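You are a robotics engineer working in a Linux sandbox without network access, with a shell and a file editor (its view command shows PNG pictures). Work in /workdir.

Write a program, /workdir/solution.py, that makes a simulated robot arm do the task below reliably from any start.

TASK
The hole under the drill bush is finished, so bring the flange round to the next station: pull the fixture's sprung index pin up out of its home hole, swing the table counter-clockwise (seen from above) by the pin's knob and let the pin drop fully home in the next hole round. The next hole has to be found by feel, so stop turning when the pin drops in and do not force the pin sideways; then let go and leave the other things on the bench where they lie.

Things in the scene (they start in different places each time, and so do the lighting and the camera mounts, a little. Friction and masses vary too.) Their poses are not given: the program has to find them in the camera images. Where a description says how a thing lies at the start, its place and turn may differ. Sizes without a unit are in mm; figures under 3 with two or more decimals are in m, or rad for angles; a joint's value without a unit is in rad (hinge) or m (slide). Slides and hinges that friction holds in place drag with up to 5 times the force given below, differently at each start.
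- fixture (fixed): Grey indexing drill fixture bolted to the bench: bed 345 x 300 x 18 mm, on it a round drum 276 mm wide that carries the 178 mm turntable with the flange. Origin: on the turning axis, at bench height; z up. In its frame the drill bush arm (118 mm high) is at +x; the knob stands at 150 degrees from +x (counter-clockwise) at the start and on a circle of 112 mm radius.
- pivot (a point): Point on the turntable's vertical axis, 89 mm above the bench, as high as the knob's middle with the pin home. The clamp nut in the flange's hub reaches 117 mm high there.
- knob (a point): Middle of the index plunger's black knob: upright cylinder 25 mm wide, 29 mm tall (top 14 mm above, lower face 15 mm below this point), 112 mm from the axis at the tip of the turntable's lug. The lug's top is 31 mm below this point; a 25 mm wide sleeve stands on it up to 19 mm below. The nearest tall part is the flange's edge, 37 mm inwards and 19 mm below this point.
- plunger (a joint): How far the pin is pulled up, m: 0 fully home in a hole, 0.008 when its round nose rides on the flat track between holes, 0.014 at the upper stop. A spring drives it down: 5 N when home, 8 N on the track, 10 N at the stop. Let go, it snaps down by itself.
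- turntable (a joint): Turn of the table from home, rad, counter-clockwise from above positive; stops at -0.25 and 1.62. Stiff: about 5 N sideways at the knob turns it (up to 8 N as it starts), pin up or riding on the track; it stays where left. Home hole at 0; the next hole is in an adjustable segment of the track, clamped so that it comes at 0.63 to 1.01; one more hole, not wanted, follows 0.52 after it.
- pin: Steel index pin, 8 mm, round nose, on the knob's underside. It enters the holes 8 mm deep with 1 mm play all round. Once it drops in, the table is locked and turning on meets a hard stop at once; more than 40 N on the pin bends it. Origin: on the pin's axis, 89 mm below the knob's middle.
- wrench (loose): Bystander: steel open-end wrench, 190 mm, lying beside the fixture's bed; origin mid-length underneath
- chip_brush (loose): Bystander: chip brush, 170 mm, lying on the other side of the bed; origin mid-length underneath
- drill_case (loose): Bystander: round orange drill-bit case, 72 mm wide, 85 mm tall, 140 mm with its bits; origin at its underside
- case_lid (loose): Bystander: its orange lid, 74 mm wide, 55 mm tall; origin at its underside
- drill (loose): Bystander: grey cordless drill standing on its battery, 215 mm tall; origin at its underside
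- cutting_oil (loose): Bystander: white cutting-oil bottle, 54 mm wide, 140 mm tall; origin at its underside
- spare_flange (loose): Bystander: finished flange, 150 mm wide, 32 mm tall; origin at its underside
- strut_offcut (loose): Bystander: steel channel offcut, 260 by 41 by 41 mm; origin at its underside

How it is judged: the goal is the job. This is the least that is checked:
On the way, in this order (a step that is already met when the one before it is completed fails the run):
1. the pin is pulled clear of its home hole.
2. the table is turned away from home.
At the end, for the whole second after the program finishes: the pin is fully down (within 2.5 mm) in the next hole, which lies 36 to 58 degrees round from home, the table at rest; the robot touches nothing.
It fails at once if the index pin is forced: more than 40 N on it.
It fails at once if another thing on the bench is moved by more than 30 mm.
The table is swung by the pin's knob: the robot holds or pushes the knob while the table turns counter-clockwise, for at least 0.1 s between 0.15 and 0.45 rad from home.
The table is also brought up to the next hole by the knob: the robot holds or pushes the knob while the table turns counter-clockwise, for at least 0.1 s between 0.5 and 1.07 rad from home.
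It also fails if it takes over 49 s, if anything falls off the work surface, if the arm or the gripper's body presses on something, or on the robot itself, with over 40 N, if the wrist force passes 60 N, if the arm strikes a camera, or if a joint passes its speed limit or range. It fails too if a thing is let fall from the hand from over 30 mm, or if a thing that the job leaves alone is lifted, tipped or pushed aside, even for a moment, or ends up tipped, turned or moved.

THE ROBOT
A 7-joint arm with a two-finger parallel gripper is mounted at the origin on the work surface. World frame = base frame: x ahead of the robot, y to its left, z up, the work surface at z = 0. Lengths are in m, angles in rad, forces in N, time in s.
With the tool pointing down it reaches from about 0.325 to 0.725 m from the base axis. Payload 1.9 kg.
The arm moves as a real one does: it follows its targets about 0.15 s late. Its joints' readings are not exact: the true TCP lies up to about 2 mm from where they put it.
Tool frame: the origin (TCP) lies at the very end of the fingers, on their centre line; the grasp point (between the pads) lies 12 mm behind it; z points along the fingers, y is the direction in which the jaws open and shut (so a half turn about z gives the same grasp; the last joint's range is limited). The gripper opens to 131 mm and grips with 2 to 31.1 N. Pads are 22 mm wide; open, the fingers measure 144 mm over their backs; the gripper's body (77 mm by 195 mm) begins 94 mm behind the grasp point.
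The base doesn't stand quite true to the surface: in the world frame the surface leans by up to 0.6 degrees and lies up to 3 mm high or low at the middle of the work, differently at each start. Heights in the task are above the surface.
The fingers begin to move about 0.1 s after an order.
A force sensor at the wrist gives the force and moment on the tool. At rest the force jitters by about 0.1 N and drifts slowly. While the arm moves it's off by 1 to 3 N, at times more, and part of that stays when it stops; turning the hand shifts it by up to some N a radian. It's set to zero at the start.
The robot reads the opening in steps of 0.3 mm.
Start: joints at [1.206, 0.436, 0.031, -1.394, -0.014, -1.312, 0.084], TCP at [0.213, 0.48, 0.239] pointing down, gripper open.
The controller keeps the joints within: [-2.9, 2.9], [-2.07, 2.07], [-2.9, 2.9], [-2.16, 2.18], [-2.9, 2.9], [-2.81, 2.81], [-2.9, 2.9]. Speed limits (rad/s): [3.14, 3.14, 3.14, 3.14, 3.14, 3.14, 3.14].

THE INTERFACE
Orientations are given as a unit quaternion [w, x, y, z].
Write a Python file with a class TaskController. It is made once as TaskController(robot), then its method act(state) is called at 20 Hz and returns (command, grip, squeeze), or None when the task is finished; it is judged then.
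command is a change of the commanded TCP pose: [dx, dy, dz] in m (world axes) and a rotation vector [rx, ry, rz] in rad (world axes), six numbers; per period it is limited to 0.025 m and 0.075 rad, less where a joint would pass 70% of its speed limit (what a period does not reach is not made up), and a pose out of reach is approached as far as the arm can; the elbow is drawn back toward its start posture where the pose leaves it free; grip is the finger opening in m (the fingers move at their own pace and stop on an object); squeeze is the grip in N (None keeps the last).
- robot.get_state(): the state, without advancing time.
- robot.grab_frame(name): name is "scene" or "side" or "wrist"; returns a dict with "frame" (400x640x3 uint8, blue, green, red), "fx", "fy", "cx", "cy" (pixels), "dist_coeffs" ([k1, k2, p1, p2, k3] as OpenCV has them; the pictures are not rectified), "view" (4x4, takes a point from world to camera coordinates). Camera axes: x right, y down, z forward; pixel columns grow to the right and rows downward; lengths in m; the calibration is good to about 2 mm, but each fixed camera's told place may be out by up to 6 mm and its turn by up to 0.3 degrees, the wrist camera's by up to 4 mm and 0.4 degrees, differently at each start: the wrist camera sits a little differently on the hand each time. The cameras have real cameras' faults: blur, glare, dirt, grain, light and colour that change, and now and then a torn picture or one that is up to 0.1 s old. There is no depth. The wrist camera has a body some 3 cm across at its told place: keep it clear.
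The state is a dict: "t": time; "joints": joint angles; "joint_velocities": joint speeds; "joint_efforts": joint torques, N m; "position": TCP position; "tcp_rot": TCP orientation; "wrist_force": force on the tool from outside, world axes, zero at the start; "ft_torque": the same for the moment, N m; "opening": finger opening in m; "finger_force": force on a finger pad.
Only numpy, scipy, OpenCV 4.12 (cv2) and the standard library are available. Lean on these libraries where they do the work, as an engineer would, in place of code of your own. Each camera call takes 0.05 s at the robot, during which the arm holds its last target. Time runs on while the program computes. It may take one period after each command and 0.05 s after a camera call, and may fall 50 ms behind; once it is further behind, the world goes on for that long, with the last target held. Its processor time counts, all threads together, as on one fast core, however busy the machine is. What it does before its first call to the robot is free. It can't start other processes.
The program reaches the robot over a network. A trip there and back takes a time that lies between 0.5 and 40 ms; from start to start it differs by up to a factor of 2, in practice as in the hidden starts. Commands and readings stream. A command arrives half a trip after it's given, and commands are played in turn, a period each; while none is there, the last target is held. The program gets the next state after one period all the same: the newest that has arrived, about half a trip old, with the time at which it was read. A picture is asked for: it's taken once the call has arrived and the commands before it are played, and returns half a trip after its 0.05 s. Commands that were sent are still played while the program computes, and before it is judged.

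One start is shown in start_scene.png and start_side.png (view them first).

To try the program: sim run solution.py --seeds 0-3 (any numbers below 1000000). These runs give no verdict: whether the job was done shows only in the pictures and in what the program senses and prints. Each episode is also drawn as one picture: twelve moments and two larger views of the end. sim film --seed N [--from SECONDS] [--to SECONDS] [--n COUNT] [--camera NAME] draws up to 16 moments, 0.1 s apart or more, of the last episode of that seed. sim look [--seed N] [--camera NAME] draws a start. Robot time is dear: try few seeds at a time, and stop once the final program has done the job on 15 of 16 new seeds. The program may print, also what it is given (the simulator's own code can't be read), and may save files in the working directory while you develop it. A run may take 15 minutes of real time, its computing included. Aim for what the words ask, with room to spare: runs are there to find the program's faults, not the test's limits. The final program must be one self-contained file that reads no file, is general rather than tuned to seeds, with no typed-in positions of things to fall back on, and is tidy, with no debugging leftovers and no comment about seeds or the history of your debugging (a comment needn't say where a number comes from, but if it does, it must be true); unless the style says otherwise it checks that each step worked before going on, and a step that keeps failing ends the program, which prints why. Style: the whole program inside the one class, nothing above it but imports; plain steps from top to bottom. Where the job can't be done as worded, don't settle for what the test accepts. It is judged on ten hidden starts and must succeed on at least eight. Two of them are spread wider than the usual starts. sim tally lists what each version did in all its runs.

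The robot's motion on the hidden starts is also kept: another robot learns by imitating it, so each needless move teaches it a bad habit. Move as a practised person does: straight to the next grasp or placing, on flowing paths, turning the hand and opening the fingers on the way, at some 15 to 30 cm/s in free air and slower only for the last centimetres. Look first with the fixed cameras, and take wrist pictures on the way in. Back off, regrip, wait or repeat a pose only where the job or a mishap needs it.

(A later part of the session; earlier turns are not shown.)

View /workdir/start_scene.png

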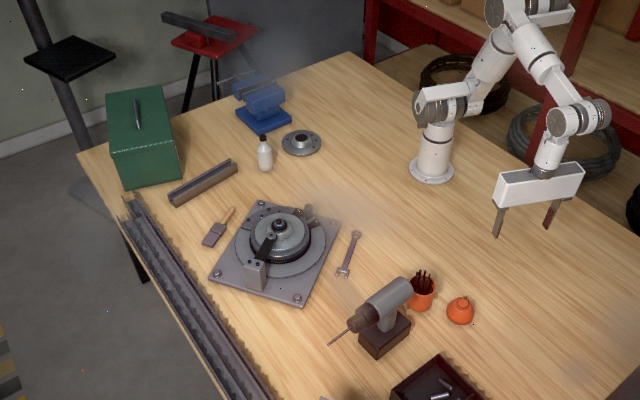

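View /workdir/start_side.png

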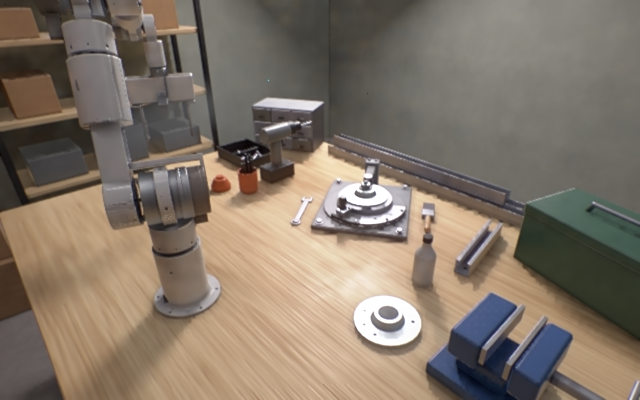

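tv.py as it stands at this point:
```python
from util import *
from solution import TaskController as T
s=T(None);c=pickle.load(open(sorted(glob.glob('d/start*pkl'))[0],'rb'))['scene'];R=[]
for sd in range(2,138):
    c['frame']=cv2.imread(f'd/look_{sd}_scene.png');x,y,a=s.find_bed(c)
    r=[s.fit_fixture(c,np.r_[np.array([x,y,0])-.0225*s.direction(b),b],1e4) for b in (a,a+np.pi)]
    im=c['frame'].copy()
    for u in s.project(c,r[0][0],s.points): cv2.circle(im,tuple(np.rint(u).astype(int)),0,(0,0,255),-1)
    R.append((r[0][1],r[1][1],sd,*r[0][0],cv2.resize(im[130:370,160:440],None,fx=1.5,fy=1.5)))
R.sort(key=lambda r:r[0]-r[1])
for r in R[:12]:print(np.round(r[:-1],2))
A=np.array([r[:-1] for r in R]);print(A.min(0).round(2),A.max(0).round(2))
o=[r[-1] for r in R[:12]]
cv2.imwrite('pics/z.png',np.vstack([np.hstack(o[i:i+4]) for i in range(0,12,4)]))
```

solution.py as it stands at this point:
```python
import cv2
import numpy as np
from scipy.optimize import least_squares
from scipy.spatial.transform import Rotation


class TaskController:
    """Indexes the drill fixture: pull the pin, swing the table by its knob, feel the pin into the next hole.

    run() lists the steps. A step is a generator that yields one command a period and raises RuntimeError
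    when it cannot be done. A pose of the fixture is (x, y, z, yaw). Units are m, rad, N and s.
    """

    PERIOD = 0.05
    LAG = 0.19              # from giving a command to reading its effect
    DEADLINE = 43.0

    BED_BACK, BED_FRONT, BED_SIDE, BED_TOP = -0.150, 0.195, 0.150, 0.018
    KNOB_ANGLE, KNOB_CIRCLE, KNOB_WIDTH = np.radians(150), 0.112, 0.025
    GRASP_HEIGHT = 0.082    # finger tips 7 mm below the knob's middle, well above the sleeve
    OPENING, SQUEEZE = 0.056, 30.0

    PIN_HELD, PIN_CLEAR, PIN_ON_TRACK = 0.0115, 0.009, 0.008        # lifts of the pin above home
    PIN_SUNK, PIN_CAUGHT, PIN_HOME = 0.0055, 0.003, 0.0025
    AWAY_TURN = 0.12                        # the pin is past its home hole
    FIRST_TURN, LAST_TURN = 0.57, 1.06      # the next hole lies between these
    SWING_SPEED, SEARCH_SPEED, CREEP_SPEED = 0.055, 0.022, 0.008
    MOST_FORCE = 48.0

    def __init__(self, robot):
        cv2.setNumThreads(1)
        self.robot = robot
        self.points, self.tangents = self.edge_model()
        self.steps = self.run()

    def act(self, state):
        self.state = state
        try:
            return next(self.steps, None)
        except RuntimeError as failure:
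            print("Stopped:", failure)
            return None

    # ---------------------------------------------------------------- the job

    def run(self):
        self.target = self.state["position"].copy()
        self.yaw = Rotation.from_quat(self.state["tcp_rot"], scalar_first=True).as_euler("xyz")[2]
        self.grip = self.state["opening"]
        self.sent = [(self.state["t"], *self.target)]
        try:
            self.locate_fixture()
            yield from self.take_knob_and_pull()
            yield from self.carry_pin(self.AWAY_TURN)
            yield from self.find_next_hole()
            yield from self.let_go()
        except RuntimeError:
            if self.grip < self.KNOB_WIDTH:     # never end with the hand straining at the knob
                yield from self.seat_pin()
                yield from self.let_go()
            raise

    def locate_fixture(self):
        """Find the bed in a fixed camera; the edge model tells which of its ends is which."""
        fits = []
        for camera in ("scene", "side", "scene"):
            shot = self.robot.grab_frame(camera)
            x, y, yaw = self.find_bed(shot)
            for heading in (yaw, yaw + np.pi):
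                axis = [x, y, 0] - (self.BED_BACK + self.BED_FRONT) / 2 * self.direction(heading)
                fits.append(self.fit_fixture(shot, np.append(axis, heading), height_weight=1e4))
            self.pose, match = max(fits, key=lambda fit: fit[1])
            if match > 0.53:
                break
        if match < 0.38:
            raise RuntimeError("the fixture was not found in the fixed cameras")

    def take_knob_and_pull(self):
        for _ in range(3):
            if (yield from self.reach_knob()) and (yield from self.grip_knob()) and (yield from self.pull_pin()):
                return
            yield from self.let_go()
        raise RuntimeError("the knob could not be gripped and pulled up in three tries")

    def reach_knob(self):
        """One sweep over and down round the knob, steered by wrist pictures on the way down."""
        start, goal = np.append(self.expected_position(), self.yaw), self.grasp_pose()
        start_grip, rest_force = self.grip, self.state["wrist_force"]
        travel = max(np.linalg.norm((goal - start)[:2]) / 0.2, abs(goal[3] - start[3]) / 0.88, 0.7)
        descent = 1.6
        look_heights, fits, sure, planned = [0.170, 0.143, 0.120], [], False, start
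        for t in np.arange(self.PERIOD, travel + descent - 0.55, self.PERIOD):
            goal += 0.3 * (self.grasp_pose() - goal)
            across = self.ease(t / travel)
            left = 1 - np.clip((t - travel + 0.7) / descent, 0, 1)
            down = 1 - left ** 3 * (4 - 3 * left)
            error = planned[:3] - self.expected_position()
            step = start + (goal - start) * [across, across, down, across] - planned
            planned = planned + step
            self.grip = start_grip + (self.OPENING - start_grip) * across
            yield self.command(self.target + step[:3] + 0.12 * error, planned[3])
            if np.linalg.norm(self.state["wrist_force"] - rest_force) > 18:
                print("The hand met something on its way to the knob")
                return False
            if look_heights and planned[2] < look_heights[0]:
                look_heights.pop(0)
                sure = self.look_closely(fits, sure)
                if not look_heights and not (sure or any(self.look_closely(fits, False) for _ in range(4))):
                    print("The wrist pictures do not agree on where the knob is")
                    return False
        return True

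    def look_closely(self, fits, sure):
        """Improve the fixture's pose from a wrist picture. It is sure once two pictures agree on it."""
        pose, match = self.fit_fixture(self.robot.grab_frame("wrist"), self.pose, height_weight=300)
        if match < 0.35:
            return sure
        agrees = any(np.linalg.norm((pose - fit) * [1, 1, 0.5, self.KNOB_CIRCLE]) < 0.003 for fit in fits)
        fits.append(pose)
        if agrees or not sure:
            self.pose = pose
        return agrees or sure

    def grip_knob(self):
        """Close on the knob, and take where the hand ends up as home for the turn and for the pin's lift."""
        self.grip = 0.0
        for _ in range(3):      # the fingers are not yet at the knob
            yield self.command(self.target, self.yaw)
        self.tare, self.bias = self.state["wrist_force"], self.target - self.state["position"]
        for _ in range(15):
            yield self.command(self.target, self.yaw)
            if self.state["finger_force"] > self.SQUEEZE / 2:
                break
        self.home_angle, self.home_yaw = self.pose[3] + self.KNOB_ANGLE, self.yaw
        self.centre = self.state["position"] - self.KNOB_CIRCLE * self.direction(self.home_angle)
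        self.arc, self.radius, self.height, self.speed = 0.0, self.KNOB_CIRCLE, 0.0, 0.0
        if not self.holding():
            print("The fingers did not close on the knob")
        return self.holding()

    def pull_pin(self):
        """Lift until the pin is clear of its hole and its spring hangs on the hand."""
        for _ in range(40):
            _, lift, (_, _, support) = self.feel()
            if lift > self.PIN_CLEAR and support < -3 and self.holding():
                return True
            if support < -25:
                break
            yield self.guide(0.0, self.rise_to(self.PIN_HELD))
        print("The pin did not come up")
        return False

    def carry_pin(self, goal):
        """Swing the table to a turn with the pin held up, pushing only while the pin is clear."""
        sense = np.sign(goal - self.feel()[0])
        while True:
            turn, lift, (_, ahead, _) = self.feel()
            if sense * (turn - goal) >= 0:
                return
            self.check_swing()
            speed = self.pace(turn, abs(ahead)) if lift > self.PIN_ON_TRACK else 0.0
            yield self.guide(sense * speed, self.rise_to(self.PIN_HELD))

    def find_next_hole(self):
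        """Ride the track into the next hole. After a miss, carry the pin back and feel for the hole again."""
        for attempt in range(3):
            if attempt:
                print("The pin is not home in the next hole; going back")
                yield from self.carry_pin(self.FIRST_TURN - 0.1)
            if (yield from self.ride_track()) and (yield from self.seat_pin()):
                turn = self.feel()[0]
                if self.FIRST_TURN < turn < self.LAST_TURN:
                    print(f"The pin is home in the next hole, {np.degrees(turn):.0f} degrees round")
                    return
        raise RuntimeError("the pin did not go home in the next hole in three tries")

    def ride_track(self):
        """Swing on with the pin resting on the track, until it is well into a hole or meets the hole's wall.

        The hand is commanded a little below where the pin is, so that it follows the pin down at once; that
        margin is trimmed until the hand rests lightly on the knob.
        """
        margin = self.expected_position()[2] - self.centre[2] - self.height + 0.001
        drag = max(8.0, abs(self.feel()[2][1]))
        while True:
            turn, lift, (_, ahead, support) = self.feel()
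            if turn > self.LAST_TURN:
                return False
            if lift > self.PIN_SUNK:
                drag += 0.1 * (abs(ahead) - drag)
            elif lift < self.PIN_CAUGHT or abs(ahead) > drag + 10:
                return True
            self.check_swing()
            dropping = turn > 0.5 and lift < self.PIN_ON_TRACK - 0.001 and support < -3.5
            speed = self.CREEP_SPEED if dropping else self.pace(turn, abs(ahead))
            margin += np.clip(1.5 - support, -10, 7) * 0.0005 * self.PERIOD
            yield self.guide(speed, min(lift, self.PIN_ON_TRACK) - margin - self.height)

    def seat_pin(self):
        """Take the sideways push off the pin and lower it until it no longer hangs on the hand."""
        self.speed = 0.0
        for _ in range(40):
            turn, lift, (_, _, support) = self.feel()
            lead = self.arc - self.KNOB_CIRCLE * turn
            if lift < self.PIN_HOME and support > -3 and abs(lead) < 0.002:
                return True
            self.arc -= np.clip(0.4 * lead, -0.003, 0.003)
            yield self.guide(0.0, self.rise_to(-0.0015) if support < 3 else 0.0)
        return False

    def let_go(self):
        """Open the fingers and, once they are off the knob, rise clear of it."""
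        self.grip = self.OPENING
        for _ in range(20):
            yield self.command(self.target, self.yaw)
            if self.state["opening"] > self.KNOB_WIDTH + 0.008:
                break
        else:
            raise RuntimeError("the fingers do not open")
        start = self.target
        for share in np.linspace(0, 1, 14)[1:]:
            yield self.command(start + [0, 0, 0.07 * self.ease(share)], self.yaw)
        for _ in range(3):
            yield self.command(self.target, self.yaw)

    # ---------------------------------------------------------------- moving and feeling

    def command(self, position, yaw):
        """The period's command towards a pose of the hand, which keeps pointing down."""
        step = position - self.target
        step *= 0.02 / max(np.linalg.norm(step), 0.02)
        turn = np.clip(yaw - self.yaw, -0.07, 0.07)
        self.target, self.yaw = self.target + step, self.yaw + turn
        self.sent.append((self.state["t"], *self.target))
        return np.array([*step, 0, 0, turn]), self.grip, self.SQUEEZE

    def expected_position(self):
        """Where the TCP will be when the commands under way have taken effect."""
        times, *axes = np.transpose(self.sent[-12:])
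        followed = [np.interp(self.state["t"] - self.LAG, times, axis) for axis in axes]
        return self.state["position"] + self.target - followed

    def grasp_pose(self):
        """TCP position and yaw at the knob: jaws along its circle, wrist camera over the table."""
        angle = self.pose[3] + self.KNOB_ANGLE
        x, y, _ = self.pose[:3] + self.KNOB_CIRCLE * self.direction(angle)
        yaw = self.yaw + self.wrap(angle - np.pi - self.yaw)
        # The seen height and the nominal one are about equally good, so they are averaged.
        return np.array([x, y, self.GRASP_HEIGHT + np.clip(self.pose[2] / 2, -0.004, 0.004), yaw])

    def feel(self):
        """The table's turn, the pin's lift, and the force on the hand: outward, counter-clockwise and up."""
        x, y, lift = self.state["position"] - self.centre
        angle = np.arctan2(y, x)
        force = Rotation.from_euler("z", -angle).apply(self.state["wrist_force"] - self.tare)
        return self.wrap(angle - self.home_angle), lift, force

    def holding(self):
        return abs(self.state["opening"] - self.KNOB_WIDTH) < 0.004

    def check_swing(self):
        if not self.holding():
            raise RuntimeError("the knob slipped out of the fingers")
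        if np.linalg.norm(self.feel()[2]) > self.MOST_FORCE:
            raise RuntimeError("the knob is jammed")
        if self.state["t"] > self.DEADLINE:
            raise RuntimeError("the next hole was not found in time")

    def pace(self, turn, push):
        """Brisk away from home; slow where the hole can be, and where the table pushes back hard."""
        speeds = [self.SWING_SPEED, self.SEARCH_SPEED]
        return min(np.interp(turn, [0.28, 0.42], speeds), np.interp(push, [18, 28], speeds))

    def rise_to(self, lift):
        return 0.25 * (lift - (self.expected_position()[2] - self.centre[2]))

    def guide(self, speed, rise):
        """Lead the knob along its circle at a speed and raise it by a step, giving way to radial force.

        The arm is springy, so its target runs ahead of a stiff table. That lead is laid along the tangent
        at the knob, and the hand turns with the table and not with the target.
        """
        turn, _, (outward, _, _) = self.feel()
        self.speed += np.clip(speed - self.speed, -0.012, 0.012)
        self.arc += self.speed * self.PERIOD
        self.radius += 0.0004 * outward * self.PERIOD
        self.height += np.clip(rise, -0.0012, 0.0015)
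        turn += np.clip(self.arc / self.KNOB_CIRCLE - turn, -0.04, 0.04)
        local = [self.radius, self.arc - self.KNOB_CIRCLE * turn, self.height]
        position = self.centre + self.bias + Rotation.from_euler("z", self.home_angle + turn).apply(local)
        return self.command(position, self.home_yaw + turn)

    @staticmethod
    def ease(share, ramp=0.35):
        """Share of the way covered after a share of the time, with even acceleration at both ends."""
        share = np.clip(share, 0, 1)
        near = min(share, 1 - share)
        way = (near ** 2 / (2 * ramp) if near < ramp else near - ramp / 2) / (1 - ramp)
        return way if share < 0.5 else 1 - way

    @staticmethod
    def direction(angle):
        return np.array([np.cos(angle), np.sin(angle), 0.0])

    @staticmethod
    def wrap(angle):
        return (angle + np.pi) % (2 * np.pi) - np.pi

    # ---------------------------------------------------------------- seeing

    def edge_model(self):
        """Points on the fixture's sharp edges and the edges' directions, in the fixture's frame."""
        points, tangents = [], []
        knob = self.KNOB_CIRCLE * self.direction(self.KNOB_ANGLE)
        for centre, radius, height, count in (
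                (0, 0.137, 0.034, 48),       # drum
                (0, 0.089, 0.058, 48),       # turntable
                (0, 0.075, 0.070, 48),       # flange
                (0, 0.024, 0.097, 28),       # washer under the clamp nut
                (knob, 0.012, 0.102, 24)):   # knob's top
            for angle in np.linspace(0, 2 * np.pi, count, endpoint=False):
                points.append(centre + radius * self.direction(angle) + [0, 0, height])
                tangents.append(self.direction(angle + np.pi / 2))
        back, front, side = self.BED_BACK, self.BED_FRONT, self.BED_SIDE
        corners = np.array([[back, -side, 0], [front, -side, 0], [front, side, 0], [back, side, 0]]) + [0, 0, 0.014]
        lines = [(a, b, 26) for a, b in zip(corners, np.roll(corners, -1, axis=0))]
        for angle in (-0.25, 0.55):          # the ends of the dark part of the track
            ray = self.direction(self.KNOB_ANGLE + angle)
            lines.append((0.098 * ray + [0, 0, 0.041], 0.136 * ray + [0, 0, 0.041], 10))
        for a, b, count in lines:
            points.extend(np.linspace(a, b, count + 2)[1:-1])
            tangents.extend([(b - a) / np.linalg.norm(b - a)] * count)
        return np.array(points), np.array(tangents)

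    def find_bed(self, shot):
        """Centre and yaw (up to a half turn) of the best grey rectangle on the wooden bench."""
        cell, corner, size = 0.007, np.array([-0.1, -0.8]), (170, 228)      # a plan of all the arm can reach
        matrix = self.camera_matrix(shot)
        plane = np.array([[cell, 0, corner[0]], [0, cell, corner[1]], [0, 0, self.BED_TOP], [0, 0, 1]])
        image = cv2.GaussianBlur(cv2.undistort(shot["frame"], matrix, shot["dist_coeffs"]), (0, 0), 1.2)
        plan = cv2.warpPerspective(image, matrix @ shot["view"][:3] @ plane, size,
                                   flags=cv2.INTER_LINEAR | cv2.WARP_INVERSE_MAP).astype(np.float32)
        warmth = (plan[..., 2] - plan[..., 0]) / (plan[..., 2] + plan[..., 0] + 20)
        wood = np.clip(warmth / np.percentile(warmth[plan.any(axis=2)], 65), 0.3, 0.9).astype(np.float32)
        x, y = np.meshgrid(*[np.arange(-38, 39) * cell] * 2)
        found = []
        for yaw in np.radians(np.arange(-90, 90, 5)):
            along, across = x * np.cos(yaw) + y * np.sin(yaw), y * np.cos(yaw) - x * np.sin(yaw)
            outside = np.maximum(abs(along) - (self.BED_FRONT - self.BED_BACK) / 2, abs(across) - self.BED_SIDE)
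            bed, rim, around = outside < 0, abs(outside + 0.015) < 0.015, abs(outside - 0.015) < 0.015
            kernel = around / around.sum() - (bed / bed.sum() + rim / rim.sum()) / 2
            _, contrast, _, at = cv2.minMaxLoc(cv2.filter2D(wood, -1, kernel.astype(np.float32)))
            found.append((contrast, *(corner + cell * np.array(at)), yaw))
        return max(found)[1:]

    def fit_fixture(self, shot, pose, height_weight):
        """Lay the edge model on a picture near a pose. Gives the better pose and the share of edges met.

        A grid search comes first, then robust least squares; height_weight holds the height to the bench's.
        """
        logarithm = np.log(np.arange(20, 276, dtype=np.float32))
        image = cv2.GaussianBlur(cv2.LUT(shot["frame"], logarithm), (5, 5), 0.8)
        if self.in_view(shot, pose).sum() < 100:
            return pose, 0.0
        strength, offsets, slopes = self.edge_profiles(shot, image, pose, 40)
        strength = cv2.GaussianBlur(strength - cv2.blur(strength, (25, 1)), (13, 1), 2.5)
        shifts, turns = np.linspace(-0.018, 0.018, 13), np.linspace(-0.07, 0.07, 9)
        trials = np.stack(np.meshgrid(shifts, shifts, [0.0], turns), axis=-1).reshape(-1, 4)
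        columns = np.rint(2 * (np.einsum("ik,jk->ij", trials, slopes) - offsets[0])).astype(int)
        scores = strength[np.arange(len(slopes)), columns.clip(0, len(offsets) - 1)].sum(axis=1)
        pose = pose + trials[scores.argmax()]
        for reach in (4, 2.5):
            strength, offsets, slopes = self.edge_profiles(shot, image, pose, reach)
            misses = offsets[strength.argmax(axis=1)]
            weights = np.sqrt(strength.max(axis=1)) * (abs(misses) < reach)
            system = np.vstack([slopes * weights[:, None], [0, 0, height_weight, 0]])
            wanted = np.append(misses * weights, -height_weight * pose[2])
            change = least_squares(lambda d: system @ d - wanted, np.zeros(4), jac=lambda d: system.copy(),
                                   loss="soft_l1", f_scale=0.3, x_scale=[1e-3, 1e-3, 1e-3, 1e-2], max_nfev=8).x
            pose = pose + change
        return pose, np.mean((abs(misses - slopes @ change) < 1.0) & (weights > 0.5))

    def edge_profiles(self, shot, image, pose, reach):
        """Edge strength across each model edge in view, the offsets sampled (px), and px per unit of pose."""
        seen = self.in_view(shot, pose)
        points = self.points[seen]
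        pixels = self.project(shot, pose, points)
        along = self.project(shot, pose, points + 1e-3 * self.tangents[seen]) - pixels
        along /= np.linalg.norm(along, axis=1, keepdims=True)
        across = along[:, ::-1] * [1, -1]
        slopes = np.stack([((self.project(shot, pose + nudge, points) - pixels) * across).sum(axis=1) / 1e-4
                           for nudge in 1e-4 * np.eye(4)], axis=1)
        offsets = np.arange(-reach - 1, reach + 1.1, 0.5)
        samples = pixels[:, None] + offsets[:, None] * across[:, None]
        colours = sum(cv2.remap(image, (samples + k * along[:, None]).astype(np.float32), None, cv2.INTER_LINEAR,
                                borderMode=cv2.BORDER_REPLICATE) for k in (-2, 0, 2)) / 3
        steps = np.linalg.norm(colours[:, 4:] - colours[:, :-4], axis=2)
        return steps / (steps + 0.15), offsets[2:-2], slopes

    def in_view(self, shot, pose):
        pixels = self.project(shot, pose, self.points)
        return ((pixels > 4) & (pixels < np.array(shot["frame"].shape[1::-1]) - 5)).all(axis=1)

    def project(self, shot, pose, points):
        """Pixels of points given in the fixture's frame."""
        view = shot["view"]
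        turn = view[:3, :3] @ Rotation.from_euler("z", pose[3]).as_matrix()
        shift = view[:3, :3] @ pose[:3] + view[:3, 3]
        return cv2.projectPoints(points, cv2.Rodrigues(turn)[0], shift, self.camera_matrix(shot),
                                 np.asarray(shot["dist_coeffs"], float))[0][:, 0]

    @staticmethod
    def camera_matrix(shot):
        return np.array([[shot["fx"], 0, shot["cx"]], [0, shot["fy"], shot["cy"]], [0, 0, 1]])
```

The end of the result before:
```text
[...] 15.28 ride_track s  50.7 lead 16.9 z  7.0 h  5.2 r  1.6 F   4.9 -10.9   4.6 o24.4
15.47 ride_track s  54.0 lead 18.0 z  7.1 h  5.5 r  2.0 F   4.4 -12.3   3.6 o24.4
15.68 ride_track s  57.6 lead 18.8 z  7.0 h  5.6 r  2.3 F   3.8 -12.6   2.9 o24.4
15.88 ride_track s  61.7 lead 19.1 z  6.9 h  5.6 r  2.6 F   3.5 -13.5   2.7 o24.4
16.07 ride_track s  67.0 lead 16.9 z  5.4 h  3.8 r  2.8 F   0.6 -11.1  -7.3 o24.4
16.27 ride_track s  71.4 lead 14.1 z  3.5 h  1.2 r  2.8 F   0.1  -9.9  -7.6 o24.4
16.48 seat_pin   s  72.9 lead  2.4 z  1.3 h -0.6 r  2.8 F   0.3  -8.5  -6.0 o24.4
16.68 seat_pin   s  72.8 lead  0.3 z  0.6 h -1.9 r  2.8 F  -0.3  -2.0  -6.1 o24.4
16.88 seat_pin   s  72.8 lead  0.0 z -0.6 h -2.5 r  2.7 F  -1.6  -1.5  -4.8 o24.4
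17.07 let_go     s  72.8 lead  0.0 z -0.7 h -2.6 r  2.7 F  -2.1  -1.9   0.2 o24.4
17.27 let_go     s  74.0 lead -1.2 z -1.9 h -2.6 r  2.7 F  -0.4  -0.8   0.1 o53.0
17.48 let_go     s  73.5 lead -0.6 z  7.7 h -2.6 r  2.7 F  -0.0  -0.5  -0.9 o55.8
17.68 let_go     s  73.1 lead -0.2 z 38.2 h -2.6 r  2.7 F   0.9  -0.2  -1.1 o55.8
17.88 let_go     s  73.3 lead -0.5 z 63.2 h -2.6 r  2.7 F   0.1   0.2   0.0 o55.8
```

```bash
cd /workdir; python3 - <<'E'
s=open('solution.py').read()
def rep(a,b):
    global s
    assert s.count(a)==1,a
    s=s.replace(a,b)
rep("0.0055, 0.003, 0.0025","0.005, 0.003, 0.0025")
rep("        descent = 1.6\n","        descent_start, descent = travel - 0.7, 1.6\n")
rep("travel + descent - 0.55","descent_start + descent + 0.1")
rep("(t - travel + 0.7) / descent","(t - descent_start) / descent")
rep("down = 1 - left ** 3 * (4 - 3 * left)","down = 1 - left ** 3 * (4 - 3 * left)       # slow over the last centimetres")
rep('''steered by wrist pictures on the way down."""''','''steered by wrist pictures on the way down."""''')
open('solution.py','w').write(s)
import pickle,glob,numpy as np
d=pickle.load(open(sorted(glob.glob('d/run_*'))[0],'rb'));L=d['log']
for a,b in list(zip(L,L[1:]))[:76:2]:
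    print('%.2f %s'%(b['t'],b['ph']),b['position'].round(3),'v %.0f cm/s'%(100*np.linalg.norm(b['position']-a['position'])/(b['t']-a['t'])),round(b['opening'],3), b['c'][0].round(4))
from scipy.spatial.transform import Rotation as R
print(R.from_quat(L[70]['tcp_rot'],scalar_first=True).as_matrix()[:,2])
E
sed -n 1,275p solution.py; awk 'length>120' solution.py
```

```text
0.17 reach_knob [0.21  0.478 0.231] v 0 cm/s 0.131 [ 0.0007 -0.001   0.      0.      0.     -0.0041]
0.27 reach_knob [0.21  0.478 0.232] v 0 cm/s 0.131 [ 0.0018 -0.0025 -0.      0.      0.     -0.0097]
0.37 reach_knob [0.212 0.477 0.233] v 4 cm/s 0.131 [ 0.0026 -0.0039 -0.0002  0.      0.     -0.0152]
0.47 reach_knob [0.217 0.472 0.236] v 7 cm/s 0.13 [ 0.0035 -0.0053 -0.0004  0.      0.     -0.0207]
0.57 reach_knob [0.222 0.465 0.237] v 10 cm/s 0.128 [ 0.0045 -0.0067 -0.0005  0.      0.     -0.0262]
0.67 reach_knob [0.229 0.455 0.237] v 13 cm/s 0.127 [ 0.0055 -0.0081 -0.0005  0.      0.     -0.0317]
0.77 reach_knob [0.238 0.442 0.236] v 16 cm/s 0.124 [ 0.0065 -0.0095 -0.0004  0.      0.     -0.0372]
0.87 reach_knob [0.249 0.427 0.236] v 20 cm/s 0.121 [ 0.0075 -0.0109 -0.0004  0.      0.     -0.0428]
0.97 reach_knob [0.261 0.408 0.235] v 23 cm/s 0.118 [ 0.0085 -0.0123 -0.0003  0.      0.     -0.0483]
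1.07 reach_knob [0.276 0.387 0.234] v 27 cm/s 0.114 [ 0.0088 -0.0126 -0.0002  0.      0.     -0.0498]
1.17 reach_knob [0.293 0.363 0.234] v 30 cm/s 0.11 [ 0.0088 -0.0127 -0.0002  0.      0.     -0.0498]
1.27 reach_knob [0.31  0.338 0.233] v 30 cm/s 0.106 [ 0.0088 -0.0127 -0.0002  0.      0.     -0.0498]
1.37 reach_knob [0.328 0.313 0.233] v 31 cm/s 0.101 [ 0.0089 -0.0127 -0.0001  0.      0.     -0.0498]
1.47 reach_knob [0.345 0.288 0.233] v 31 cm/s 0.097 [ 0.0089 -0.0127 -0.0001  0.      0.     -0.0498]
1.57 reach_knob [0.363 0.263 0.233] v 31 cm/s 0.092 [ 0.0089 -0.0126 -0.0001  0.      0.     -0.0498]
1.67 reach_knob [0.38  0.237 0.232] v 31 cm/s 0.088 [ 0.0089 -0.0126 -0.0001  0.      0.     -0.0498]
1.77 reach_knob [0.398 0.212 0.232] v 31 cm/s 0.083 [ 0.0089 -0.0125 -0.0001  0.      0.     -0.0494]
1.87 reach_knob [0.415 0.187 0.232] v 31 cm/s 0.079 [ 0.0079 -0.0112 -0.      0.      0.     -0.0442]
1.97 reach_knob [0.433 0.162 0.232] v 30 cm/s 0.074 [ 0.007  -0.0098 -0.0002  0.      0.     -0.0387]
2.07 reach_knob [0.449 0.139 0.231] v 27 cm/s 0.07 [ 0.006  -0.0084 -0.003   0.      0.     -0.0332]
2.17 reach_knob [0.463 0.119 0.23 ] v 24 cm/s 0.067 [ 0.005  -0.007  -0.0052  0.      0.     -0.0277]
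2.27 reach_knob [0.475 0.101 0.225] v 21 cm/s 0.064 [ 0.004  -0.0056 -0.0068  0.      0.     -0.0222]
2.37 reach_knob [0.485 0.086 0.215] v 21 cm/s 0.061 [ 0.003  -0.0041 -0.0078  0.      0.     -0.0167]
2.47 reach_knob [0.494 0.074 0.203] v 19 cm/s 0.059 [ 0.002  -0.0027 -0.0083  0.      0.     -0.0111]
2.57 reach_knob [0.501 0.066 0.188] v 19 cm/s 0.058 [-0.0004 -0.0018 -0.0087  0.      0.     -0.0027]
2.72 reach_knob [0.505 0.058 0.166] v 12 cm/s 0.057 [-0.0005 -0.0003 -0.0086  0.      0.      0.001 ]
2.88 reach_knob [0.505 0.055 0.145] v 15 cm/s 0.056 [-0.0003  0.0001 -0.0073  0.      0.     -0.0001]
2.98 reach_knob [0.506 0.056 0.135] v 10 cm/s 0.056 [-0.0004  0.     -0.0068  0.      0.      0.0004]
3.12 reach_knob [0.504 0.056 0.117] v 10 cm/s 0.056 [-0.0001  0.     -0.0052  0.      0.      0.0002]
3.23 reach_knob [0.505 0.056 0.108] v 11 cm/s 0.056 [-0.0002 -0.     -0.0039  0.      0.      0.0001]
3.33 reach_knob [0.503 0.056 0.097] v 10 cm/s 0.056 [-0.     -0.     -0.0024  0.      0.      0.    ]
3.42 reach_knob [0.503 0.056 0.089] v 7 cm/s 0.056 [-0.      0.     -0.0015  0.      0.      0.    ]
3.52 reach_knob [0.503 0.056 0.084] v 5 cm/s 0.056 [-0.      0.     -0.0007  0.      0.      0.    ]
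3.62 reach_knob [0.503 0.056 0.08 ] v 3 cm/s 0.056 [-0.      0.     -0.0001  0.      0.      0.    ]
3.73 reach_knob [0.503 0.056 0.079] v 1 cm/s 0.056 [-0.      0.      0.0001  0.      0.      0.    ]
3.83 reach_knob [0.503 0.056 0.077] v 1 cm/s 0.056 [0.     0.     0.0002 0.     0.     0.    ]
3.92 grip_knob [0.503 0.056 0.078] v 1 cm/s 0.056 [0. 0. 0. 0. 0. 0.]
4.03 grip_knob [0.503 0.056 0.078] v 0 cm/s 0.051 [0. 0. 0. 0. 0. 0.]
[-1.94973563e-04 -2.50754809e-04 -9.99999950e-01]
import cv2
import numpy as np
from scipy.optimize import least_squares
from scipy.spatial.transform import Rotation


class TaskController:
    """Indexes the drill fixture: pull the pin, swing the table by its knob, feel the pin into the next hole.

    run() lists the steps. A step is a generator that yields one command a period and raises RuntimeError
    when it cannot be done. A pose of the fixture is (x, y, z, yaw). Units are m, rad, N and s.
    """

    PERIOD = 0.05
    LAG = 0.19              # from giving a command to reading its effect
    DEADLINE = 43.0

    BED_BACK, BED_FRONT, BED_SIDE, BED_TOP = -0.150, 0.195, 0.150, 0.018
    KNOB_ANGLE, KNOB_CIRCLE, KNOB_WIDTH = np.radians(150), 0.112, 0.025
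    GRASP_HEIGHT = 0.082    # finger tips 7 mm below the knob's middle, well above the sleeve
    OPENING, SQUEEZE = 0.056, 30.0

    PIN_HELD, PIN_CLEAR, PIN_ON_TRACK = 0.0115, 0.009, 0.008        # lifts of the pin above home
    PIN_SUNK, PIN_CAUGHT, PIN_HOME = 0.005, 0.003, 0.0025
    AWAY_TURN = 0.12                        # the pin is past its home hole
    FIRST_TURN, LAST_TURN = 0.57, 1.06      # the next hole lies between these
    SWING_SPEED, SEARCH_SPEED, CREEP_SPEED = 0.055, 0.022, 0.008
    MOST_FORCE = 48.0

    def __init__(self, robot):
        cv2.setNumThreads(1)
        self.robot = robot
        self.points, self.tangents = self.edge_model()
        self.steps = self.run()

    def act(self, state):
        self.state = state
        try:
            return next(self.steps, None)
        except RuntimeError as failure:
            print("Stopped:", failure)
            return None

    # ---------------------------------------------------------------- the job

    def run(self):
        self.target = self.state["position"].copy()
        self.yaw = Rotation.from_quat(self.state["tcp_rot"], scalar_first=True).as_euler("xyz")[2]
        self.grip = self.state["opening"]
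        self.sent = [(self.state["t"], *self.target)]
        try:
            self.locate_fixture()
            yield from self.take_knob_and_pull()
            yield from self.carry_pin(self.AWAY_TURN)
            yield from self.find_next_hole()
            yield from self.let_go()
        except RuntimeError:
            if self.grip < self.KNOB_WIDTH:     # never end with the hand straining at the knob
                yield from self.seat_pin()
                yield from self.let_go()
            raise

    def locate_fixture(self):
        """Find the bed in a fixed camera; the edge model tells which of its ends is which."""
        fits = []
        for camera in ("scene", "side", "scene"):
            shot = self.robot.grab_frame(camera)
            x, y, yaw = self.find_bed(shot)
            for heading in (yaw, yaw + np.pi):
                axis = [x, y, 0] - (self.BED_BACK + self.BED_FRONT) / 2 * self.direction(heading)
                fits.append(self.fit_fixture(shot, np.append(axis, heading), height_weight=1e4))
            self.pose, match = max(fits, key=lambda fit: fit[1])
            if match > 0.53:
                break
        if match < 0.38:
            raise RuntimeError("the fixture was not found in the fixed cameras")

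    def take_knob_and_pull(self):
        for _ in range(3):
            if (yield from self.reach_knob()) and (yield from self.grip_knob()) and (yield from self.pull_pin()):
                return
            yield from self.let_go()
        raise RuntimeError("the knob could not be gripped and pulled up in three tries")

    def reach_knob(self):
        """One sweep over and down round the knob, steered by wrist pictures on the way down."""
        start, goal = np.append(self.expected_position(), self.yaw), self.grasp_pose()
        start_grip, rest_force = self.grip, self.state["wrist_force"]
        travel = max(np.linalg.norm((goal - start)[:2]) / 0.2, abs(goal[3] - start[3]) / 0.88, 0.7)
        descent_start, descent = travel - 0.7, 1.6
        look_heights, fits, sure, planned = [0.170, 0.143, 0.120], [], False, start
        for t in np.arange(self.PERIOD, descent_start + descent + 0.1, self.PERIOD):
            goal += 0.3 * (self.grasp_pose() - goal)
            across = self.ease(t / travel)
            left = 1 - np.clip((t - descent_start) / descent, 0, 1)
            down = 1 - left ** 3 * (4 - 3 * left)       # slow over the last centimetres
            error = planned[:3] - self.expected_position()
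            step = start + (goal - start) * [across, across, down, across] - planned
            planned = planned + step
            self.grip = start_grip + (self.OPENING - start_grip) * across
            yield self.command(self.target + step[:3] + 0.12 * error, planned[3])
            if np.linalg.norm(self.state["wrist_force"] - rest_force) > 18:
                print("The hand met something on its way to the knob")
                return False
            if look_heights and planned[2] < look_heights[0]:
                look_heights.pop(0)
                sure = self.look_closely(fits, sure)
                if not look_heights and not (sure or any(self.look_closely(fits, False) for _ in range(4))):
                    print("The wrist pictures do not agree on where the knob is")
                    return False
        return True

    def look_closely(self, fits, sure):
        """Improve the fixture's pose from a wrist picture. It is sure once two pictures agree on it."""
        pose, match = self.fit_fixture(self.robot.grab_frame("wrist"), self.pose, height_weight=300)
        if match < 0.35:
            return sure
        agrees = any(np.linalg.norm((pose - fit) * [1, 1, 0.5, self.KNOB_CIRCLE]) < 0.003 for fit in fits)
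        fits.append(pose)
        if agrees or not sure:
            self.pose = pose
        return agrees or sure

    def grip_knob(self):
        """Close on the knob, and take where the hand ends up as home for the turn and for the pin's lift."""
        self.grip = 0.0
        for _ in range(3):      # the fingers are not yet at the knob
            yield self.command(self.target, self.yaw)
        self.tare, self.bias = self.state["wrist_force"], self.target - self.state["position"]
        for _ in range(15):
            yield self.command(self.target, self.yaw)
            if self.state["finger_force"] > self.SQUEEZE / 2:
                break
        self.home_angle, self.home_yaw = self.pose[3] + self.KNOB_ANGLE, self.yaw
        self.centre = self.state["position"] - self.KNOB_CIRCLE * self.direction(self.home_angle)
        self.arc, self.radius, self.height, self.speed = 0.0, self.KNOB_CIRCLE, 0.0, 0.0
        if not self.holding():
            print("The fingers did not close on the knob")
        return self.holding()

    def pull_pin(self):
        """Lift until the pin is clear of its hole and its spring hangs on the hand."""
        for _ in range(40):
            _, lift, (_, _, support) = self.feel()
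            if lift > self.PIN_CLEAR and support < -3 and self.holding():
                return True
            if support < -25:
                break
            yield self.guide(0.0, self.rise_to(self.PIN_HELD))
        print("The pin did not come up")
        return False

    def carry_pin(self, goal):
        """Swing the table to a turn with the pin held up, pushing only while the pin is clear."""
        sense = np.sign(goal - self.feel()[0])
        while True:
            turn, lift, (_, ahead, _) = self.feel()
            if sense * (turn - goal) >= 0:
                return
            self.check_swing()
            speed = self.pace(turn, abs(ahead)) if lift > self.PIN_ON_TRACK else 0.0
            yield self.guide(sense * speed, self.rise_to(self.PIN_HELD))

    def find_next_hole(self):
        """Ride the track into the next hole. After a miss, carry the pin back and feel for the hole again."""
        for attempt in range(3):
            if attempt:
                print("The pin is not home in the next hole; going back")
                yield from self.carry_pin(self.FIRST_TURN - 0.1)
            if (yield from self.ride_track()) and (yield from self.seat_pin()):
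                turn = self.feel()[0]
                if self.FIRST_TURN < turn < self.LAST_TURN:
                    print(f"The pin is home in the next hole, {np.degrees(turn):.0f} degrees round")
                    return
        raise RuntimeError("the pin did not go home in the next hole in three tries")

    def ride_track(self):
        """Swing on with the pin resting on the track, until it is well into a hole or meets the hole's wall.

        The hand is commanded a little below where the pin is, so that it follows the pin down at once; that
        margin is trimmed until the hand rests lightly on the knob.
        """
        margin = self.expected_position()[2] - self.centre[2] - self.height + 0.001
        drag = max(8.0, abs(self.feel()[2][1]))
        while True:
            turn, lift, (_, ahead, support) = self.feel()
            if turn > self.LAST_TURN:
                return False
            if lift > self.PIN_SUNK:
                drag += 0.1 * (abs(ahead) - drag)
            elif lift < self.PIN_CAUGHT or abs(ahead) > drag + 10:
                return True
            self.check_swing()
            dropping = turn > 0.5 and lift < self.PIN_ON_TRACK - 0.001 and support < -3.5
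            speed = self.CREEP_SPEED if dropping else self.pace(turn, abs(ahead))
            margin += np.clip(1.5 - support, -10, 7) * 0.0005 * self.PERIOD
            yield self.guide(speed, min(lift, self.PIN_ON_TRACK) - margin - self.height)

    def seat_pin(self):
        """Take the sideways push off the pin and lower it until it no longer hangs on the hand."""
        self.speed = 0.0
        for _ in range(40):
            turn, lift, (_, _, support) = self.feel()
            lead = self.arc - self.KNOB_CIRCLE * turn
            if lift < self.PIN_HOME and support > -3 and abs(lead) < 0.002:
                return True
            self.arc -= np.clip(0.4 * lead, -0.003, 0.003)
            yield self.guide(0.0, self.rise_to(-0.0015) if support < 3 else 0.0)
        return False

    def let_go(self):
        """Open the fingers and, once they are off the knob, rise clear of it."""
        self.grip = self.OPENING
        for _ in range(20):
            yield self.command(self.target, self.yaw)
            if self.state["opening"] > self.KNOB_WIDTH + 0.008:
                break
        else:
            raise RuntimeError("the fingers do not open")
        start = self.target
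        for share in np.linspace(0, 1, 14)[1:]:
            yield self.command(start + [0, 0, 0.07 * self.ease(share)], self.yaw)
        for _ in range(3):
            yield self.command(self.target, self.yaw)

    # ---------------------------------------------------------------- moving and feeling

    def command(self, position, yaw):
        """The period's command towards a pose of the hand, which keeps pointing down."""
        step = position - self.target
        step *= 0.02 / max(np.linalg.norm(step), 0.02)
        turn = np.clip(yaw - self.yaw, -0.07, 0.07)
        self.target, self.yaw = self.target + step, self.yaw + turn
        self.sent.append((self.state["t"], *self.target))
        return np.array([*step, 0, 0, turn]), self.grip, self.SQUEEZE

    def expected_position(self):
        """Where the TCP will be when the commands under way have taken effect."""
        times, *axes = np.transpose(self.sent[-12:])
        followed = [np.interp(self.state["t"] - self.LAG, times, axis) for axis in axes]
        return self.state["position"] + self.target - followed

    def grasp_pose(self):
        """TCP position and yaw at the knob: jaws along its circle, wrist camera over the table."""
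        angle = self.pose[3] + self.KNOB_ANGLE
        x, y, _ = self.pose[:3] + self.KNOB_CIRCLE * self.direction(angle)
        yaw = self.yaw + self.wrap(angle - np.pi - self.yaw)
        # The seen height and the nominal one are about equally good, so they are averaged.
        return np.array([x, y, self.GRASP_HEIGHT + np.clip(self.pose[2] / 2, -0.004, 0.004), yaw])

    def feel(self):
        """The table's turn, the pin's lift, and the force on the hand: outward, counter-clockwise and up."""
        x, y, lift = self.state["position"] - self.centre
        angle = np.arctan2(y, x)
        force = Rotation.from_euler("z", -angle).apply(self.state["wrist_force"] - self.tare)
        return self.wrap(angle - self.home_angle), lift, force

    def holding(self):
        return abs(self.state["opening"] - self.KNOB_WIDTH) < 0.004

    def check_swing(self):
        if not self.holding():
            raise RuntimeError("the knob slipped out of the fingers")
        if np.linalg.norm(self.feel()[2]) > self.MOST_FORCE:
            raise RuntimeError("the knob is jammed")
        if self.state["t"] > self.DEADLINE:
            raise RuntimeError("the next hole was not found in time")

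    def pace(self, turn, push):
        """Brisk away from home; slow where the hole can be, and where the table pushes back hard."""
        speeds = [self.SWING_SPEED, self.SEARCH_SPEED]
        return min(np.interp(turn, [0.28, 0.42], speeds), np.interp(push, [18, 28], speeds))

    def rise_to(self, lift):
        return 0.25 * (lift - (self.expected_position()[2] - self.centre[2]))
```

```bash
cd /workdir; sim run solution.py --seeds 2000-2007
```

```text
seed 2000: ran (10.62 s, 0.07 s of it while the program computed)
  peaks (forces smoothed over 0.04 s; joint_speed as a share of its limit): {'wrist_N': 16.89, 'joint_speed': 0.19}
  printed:
    The pin is home in the next hole, 51 degrees round
seed 2001: ran (10.95 s, 0.09 s of it while the program computed)
  peaks (forces smoothed over 0.04 s; joint_speed as a share of its limit): {'wrist_N': 20.3, 'joint_speed': 0.31}
  printed:
    The pin is home in the next hole, 48 degrees round
seed 2002: ran (10.96 s, 0.05 s of it while the program computed)
  peaks (forces smoothed over 0.04 s; joint_speed as a share of its limit): {'wrist_N': 16.87, 'joint_speed': 0.21}
  printed:
    The pin is home in the next hole, 52 degrees round
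seed 2003: ran (11.64 s, 0.08 s of it while the program computed)
  peaks (forces smoothed over 0.04 s; joint_speed as a share of its limit): {'wrist_N': 22.47, 'joint_speed': 0.25}
  printed:
    The pin is home in the next hole, 59 degrees round
seed 2004: ran (10.67 s, 0.06 s of it while the program computed)
  peaks (forces smoothed over 0.04 s; joint_speed as a share of its limit): {'wrist_N': 17.85, 'joint_speed': 0.18}
  printed:
    The pin is home in the next hole, 49 degrees round
seed 2005: ran (9.77 s, 0.12 s of it while the program computed)
  peaks (forces smoothed over 0.04 s; joint_speed as a share of its limit): {'wrist_N': 20.83, 'joint_speed': 0.19}
  printed:
    The pin is home in the next hole, 37 degrees round
seed 2006: ran (9.82 s, 0.07 s of it while the program computed)
  peaks (forces smoothed over 0.04 s; joint_speed as a share of its limit): {'wrist_N': 16.62, 'joint_speed': 0.18}
  printed:
    The pin is home in the next hole, 44 degrees round
seed 2007: ran (10.16 s)
  peaks (forces smoothed over 0.04 s; joint_speed as a share of its limit): {'wrist_N': 19.23, 'joint_speed': 0.19}
  printed:
    The pin is home in the next hole, 44 degrees round
seed 2000 drawn, picture: /workdir/pics/film_27_2000.png
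seed 2001 drawn, picture: /workdir/pics/film_27_2001.png
seed 2002 drawn, picture: /workdir/pics/film_27_2002.png
seed 2003 drawn, picture: /workdir/pics/film_27_2003.png
seed 2004 drawn, picture: /workdir/pics/film_27_2004.png
seed 2005 drawn, picture: /workdir/pics/film_27_2005.png
seed 2006 drawn, picture: /workdir/pics/film_27_2006.png
seed 2007 drawn, picture: /workdir/pics/film_27_2007.png
8 run
```

```bash
cd /workdir; sim run solution.py --seeds 2008-2015 | grep -v drawn; sim tally; python3 -c "
import cv2,glob,numpy as np
o=[]
for s in range(2000,2016):
    im=cv2.imread(glob.glob(f'pics/film_*_{s}.png')[0])[675:1025,130:530].copy();cv2.putText(im,str(s),(5,340),0,.8,(0,255,255),2);o.append(im)
cv2.imwrite('pics/z.png',np.vstack([np.hstack(o[i:i+4]) for i in range(0,16,4)]))"; sim film --seed 2003 --from 8.6 --to 11.6 --n 12 --camera wrist
```

View /workdir/pics/z.png

```text
seed 2008: ran (9.98 s, 0.07 s of it while the program computed)
  peaks (forces smoothed over 0.04 s; joint_speed as a share of its limit): {'wrist_N': 14.1, 'joint_speed': 0.42}
  printed:
    The pin is home in the next hole, 44 degrees round
seed 2009: ran (9.93 s, 0.07 s of it while the program computed)
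  peaks (forces smoothed over 0.04 s; joint_speed as a share of its limit): {'wrist_N': 14.79, 'joint_speed': 0.3}
  printed:
    The pin is home in the next hole, 45 degrees round
seed 2010: ran (11.34 s, 0.08 s of it while the program computed)
  peaks (forces smoothed over 0.04 s; joint_speed as a share of its limit): {'wrist_N': 16.65, 'joint_speed': 0.19}
  printed:
    The pin is home in the next hole, 56 degrees round
seed 2011: ran (11.32 s, 0.07 s of it while the program computed)
  peaks (forces smoothed over 0.04 s; joint_speed as a share of its limit): {'wrist_N': 16.77, 'joint_speed': 0.2}
  printed:
    The pin is home in the next hole, 50 degrees round
seed 2012: ran (10.9 s, 0.09 s of it while the program computed)
  peaks (forces smoothed over 0.04 s; joint_speed as a share of its limit): {'wrist_N': 14.32, 'joint_speed': 0.41}
  printed:
    The pin is home in the next hole, 56 degrees round
seed 2013: ran (11.62 s, 0.06 s of it while the program computed)
  peaks (forces smoothed over 0.04 s; joint_speed as a share of its limit): {'wrist_N': 20.76, 'joint_speed': 0.21}
  printed:
    The pin is home in the next hole, 54 degrees round
seed 2014: ran (10.82 s, 0.07 s of it while the program computed)
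  peaks (forces smoothed over 0.04 s; joint_speed as a share of its limit): {'wrist_N': 15.08, 'joint_speed': 0.2}
  printed:
    The pin is home in the next hole, 54 degrees round
seed 2015: ran (9.67 s, 0.07 s of it while the program computed)
  peaks (forces smoothed over 0.04 s; joint_speed as a share of its limit): {'wrist_N': 20.18, 'joint_speed': 0.24}
  printed:
    The pin is home in the next hole, 42 degrees round
8 run
version 1, grab.py: 2 runs, on seeds 0-1; peak wrist force 0 N, highest fall 0 mm, largest shift of a thing to be left alone 0 mm
version 2, hover.py: 4 runs, on seeds 0-3; peak wrist force 1 N, highest fall 0 mm, largest shift of a thing to be left alone 0 mm
version 3, probe.py: 2 runs, on seeds 2-3; peak wrist force 42 N, highest fall 0 mm, largest shift of a thing to be left alone 0 mm
version 4, dev.py: 3 runs, on seeds 4-6; peak wrist force 19 N, highest fall 0 mm, largest shift of a thing to be left alone 0 mm
version 5, dev.py: 6 runs, on seeds 7-12; peak wrist force 19 N, highest fall 0 mm, largest shift of a thing to be left alone 0 mm
version 6, fault.py: 1 runs, on seeds 5; peak wrist force 17 N, highest fall 0 mm, largest shift of a thing to be left alone 0 mm
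version 7, fault.py: 1 runs, on seeds 5; peak wrist force 17 N, highest fall 0 mm, largest shift of a thing to be left alone 0 mm
version 8, solution.py as it stands: 16 runs, on seeds 2000-2015; peak wrist force 22 N, highest fall 0 mm, largest shift of a thing to be left alone 0 mm
picture: /workdir/pics/part_0_2003.png
```

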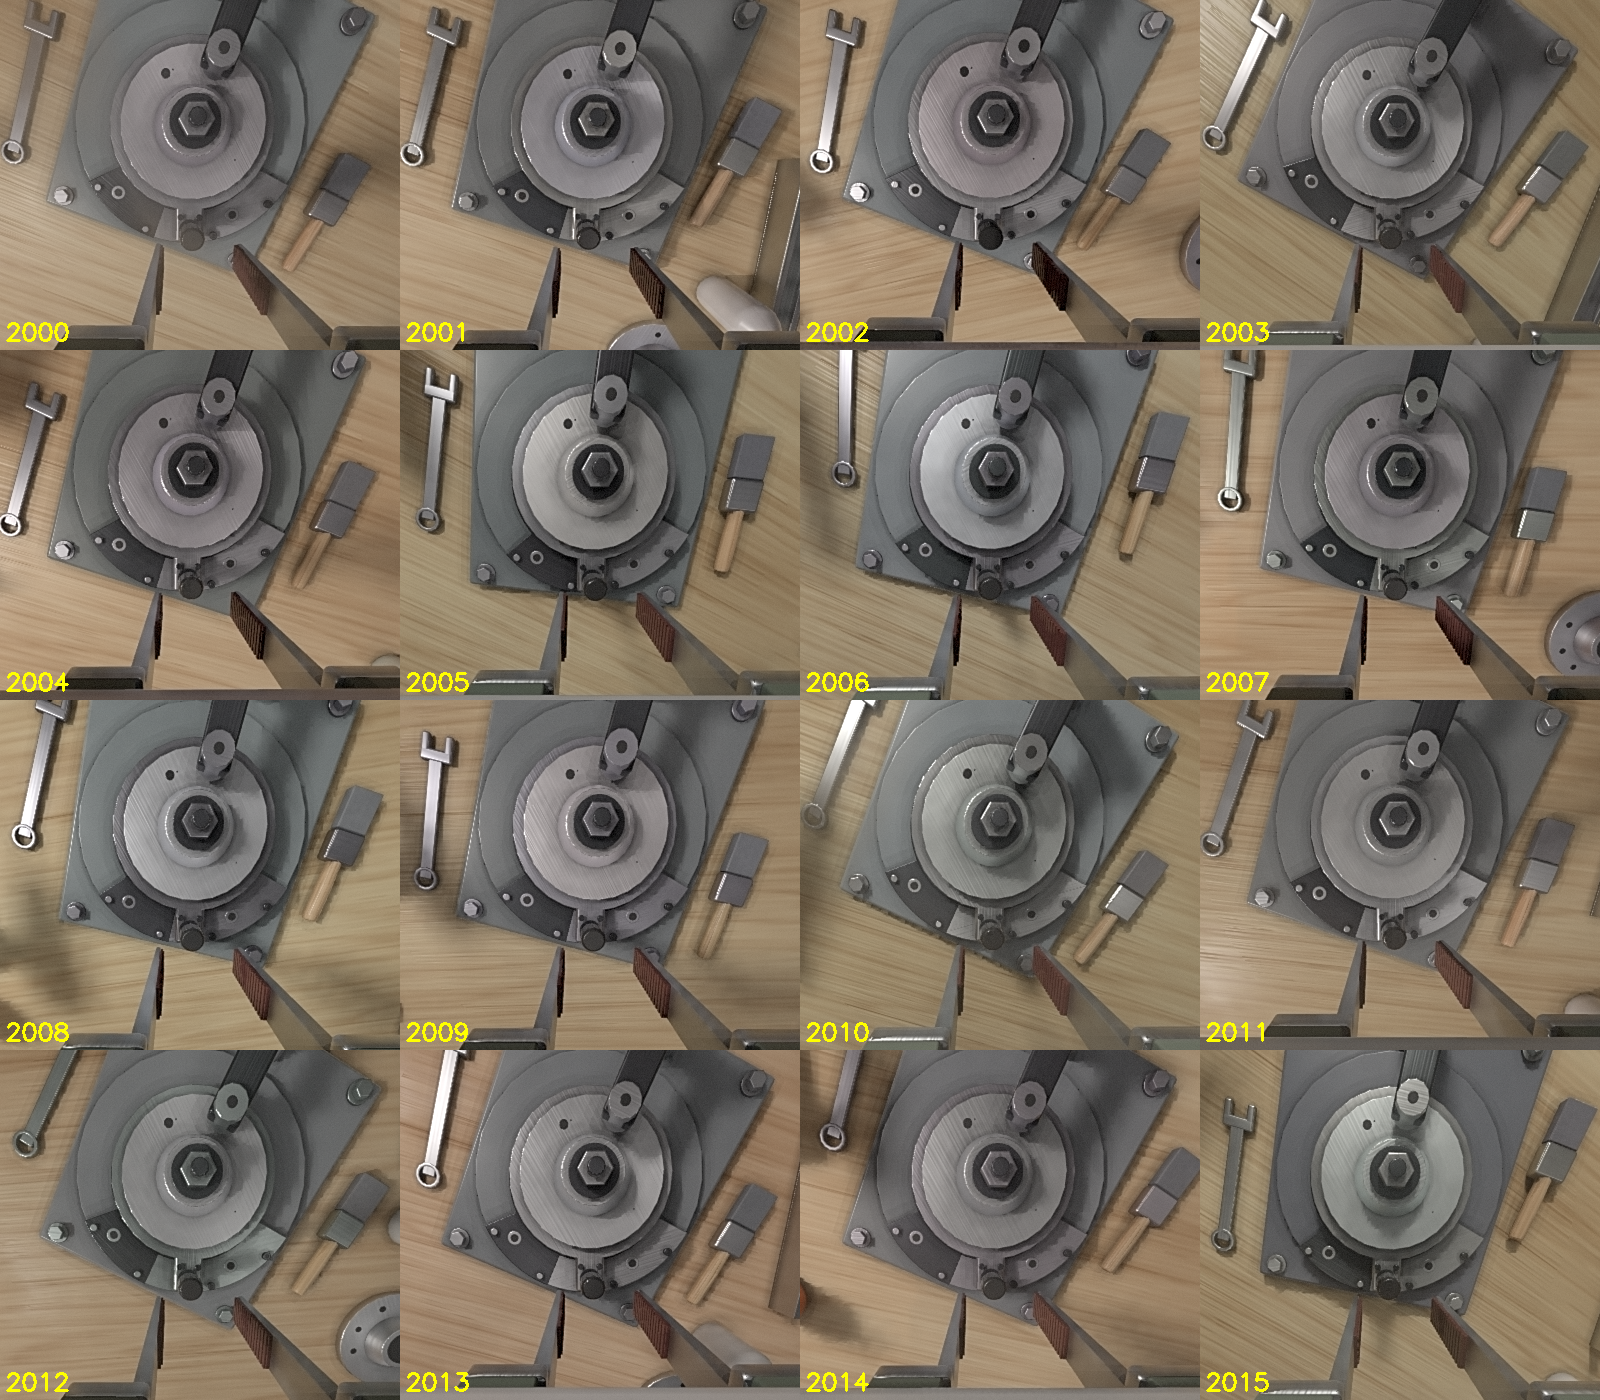

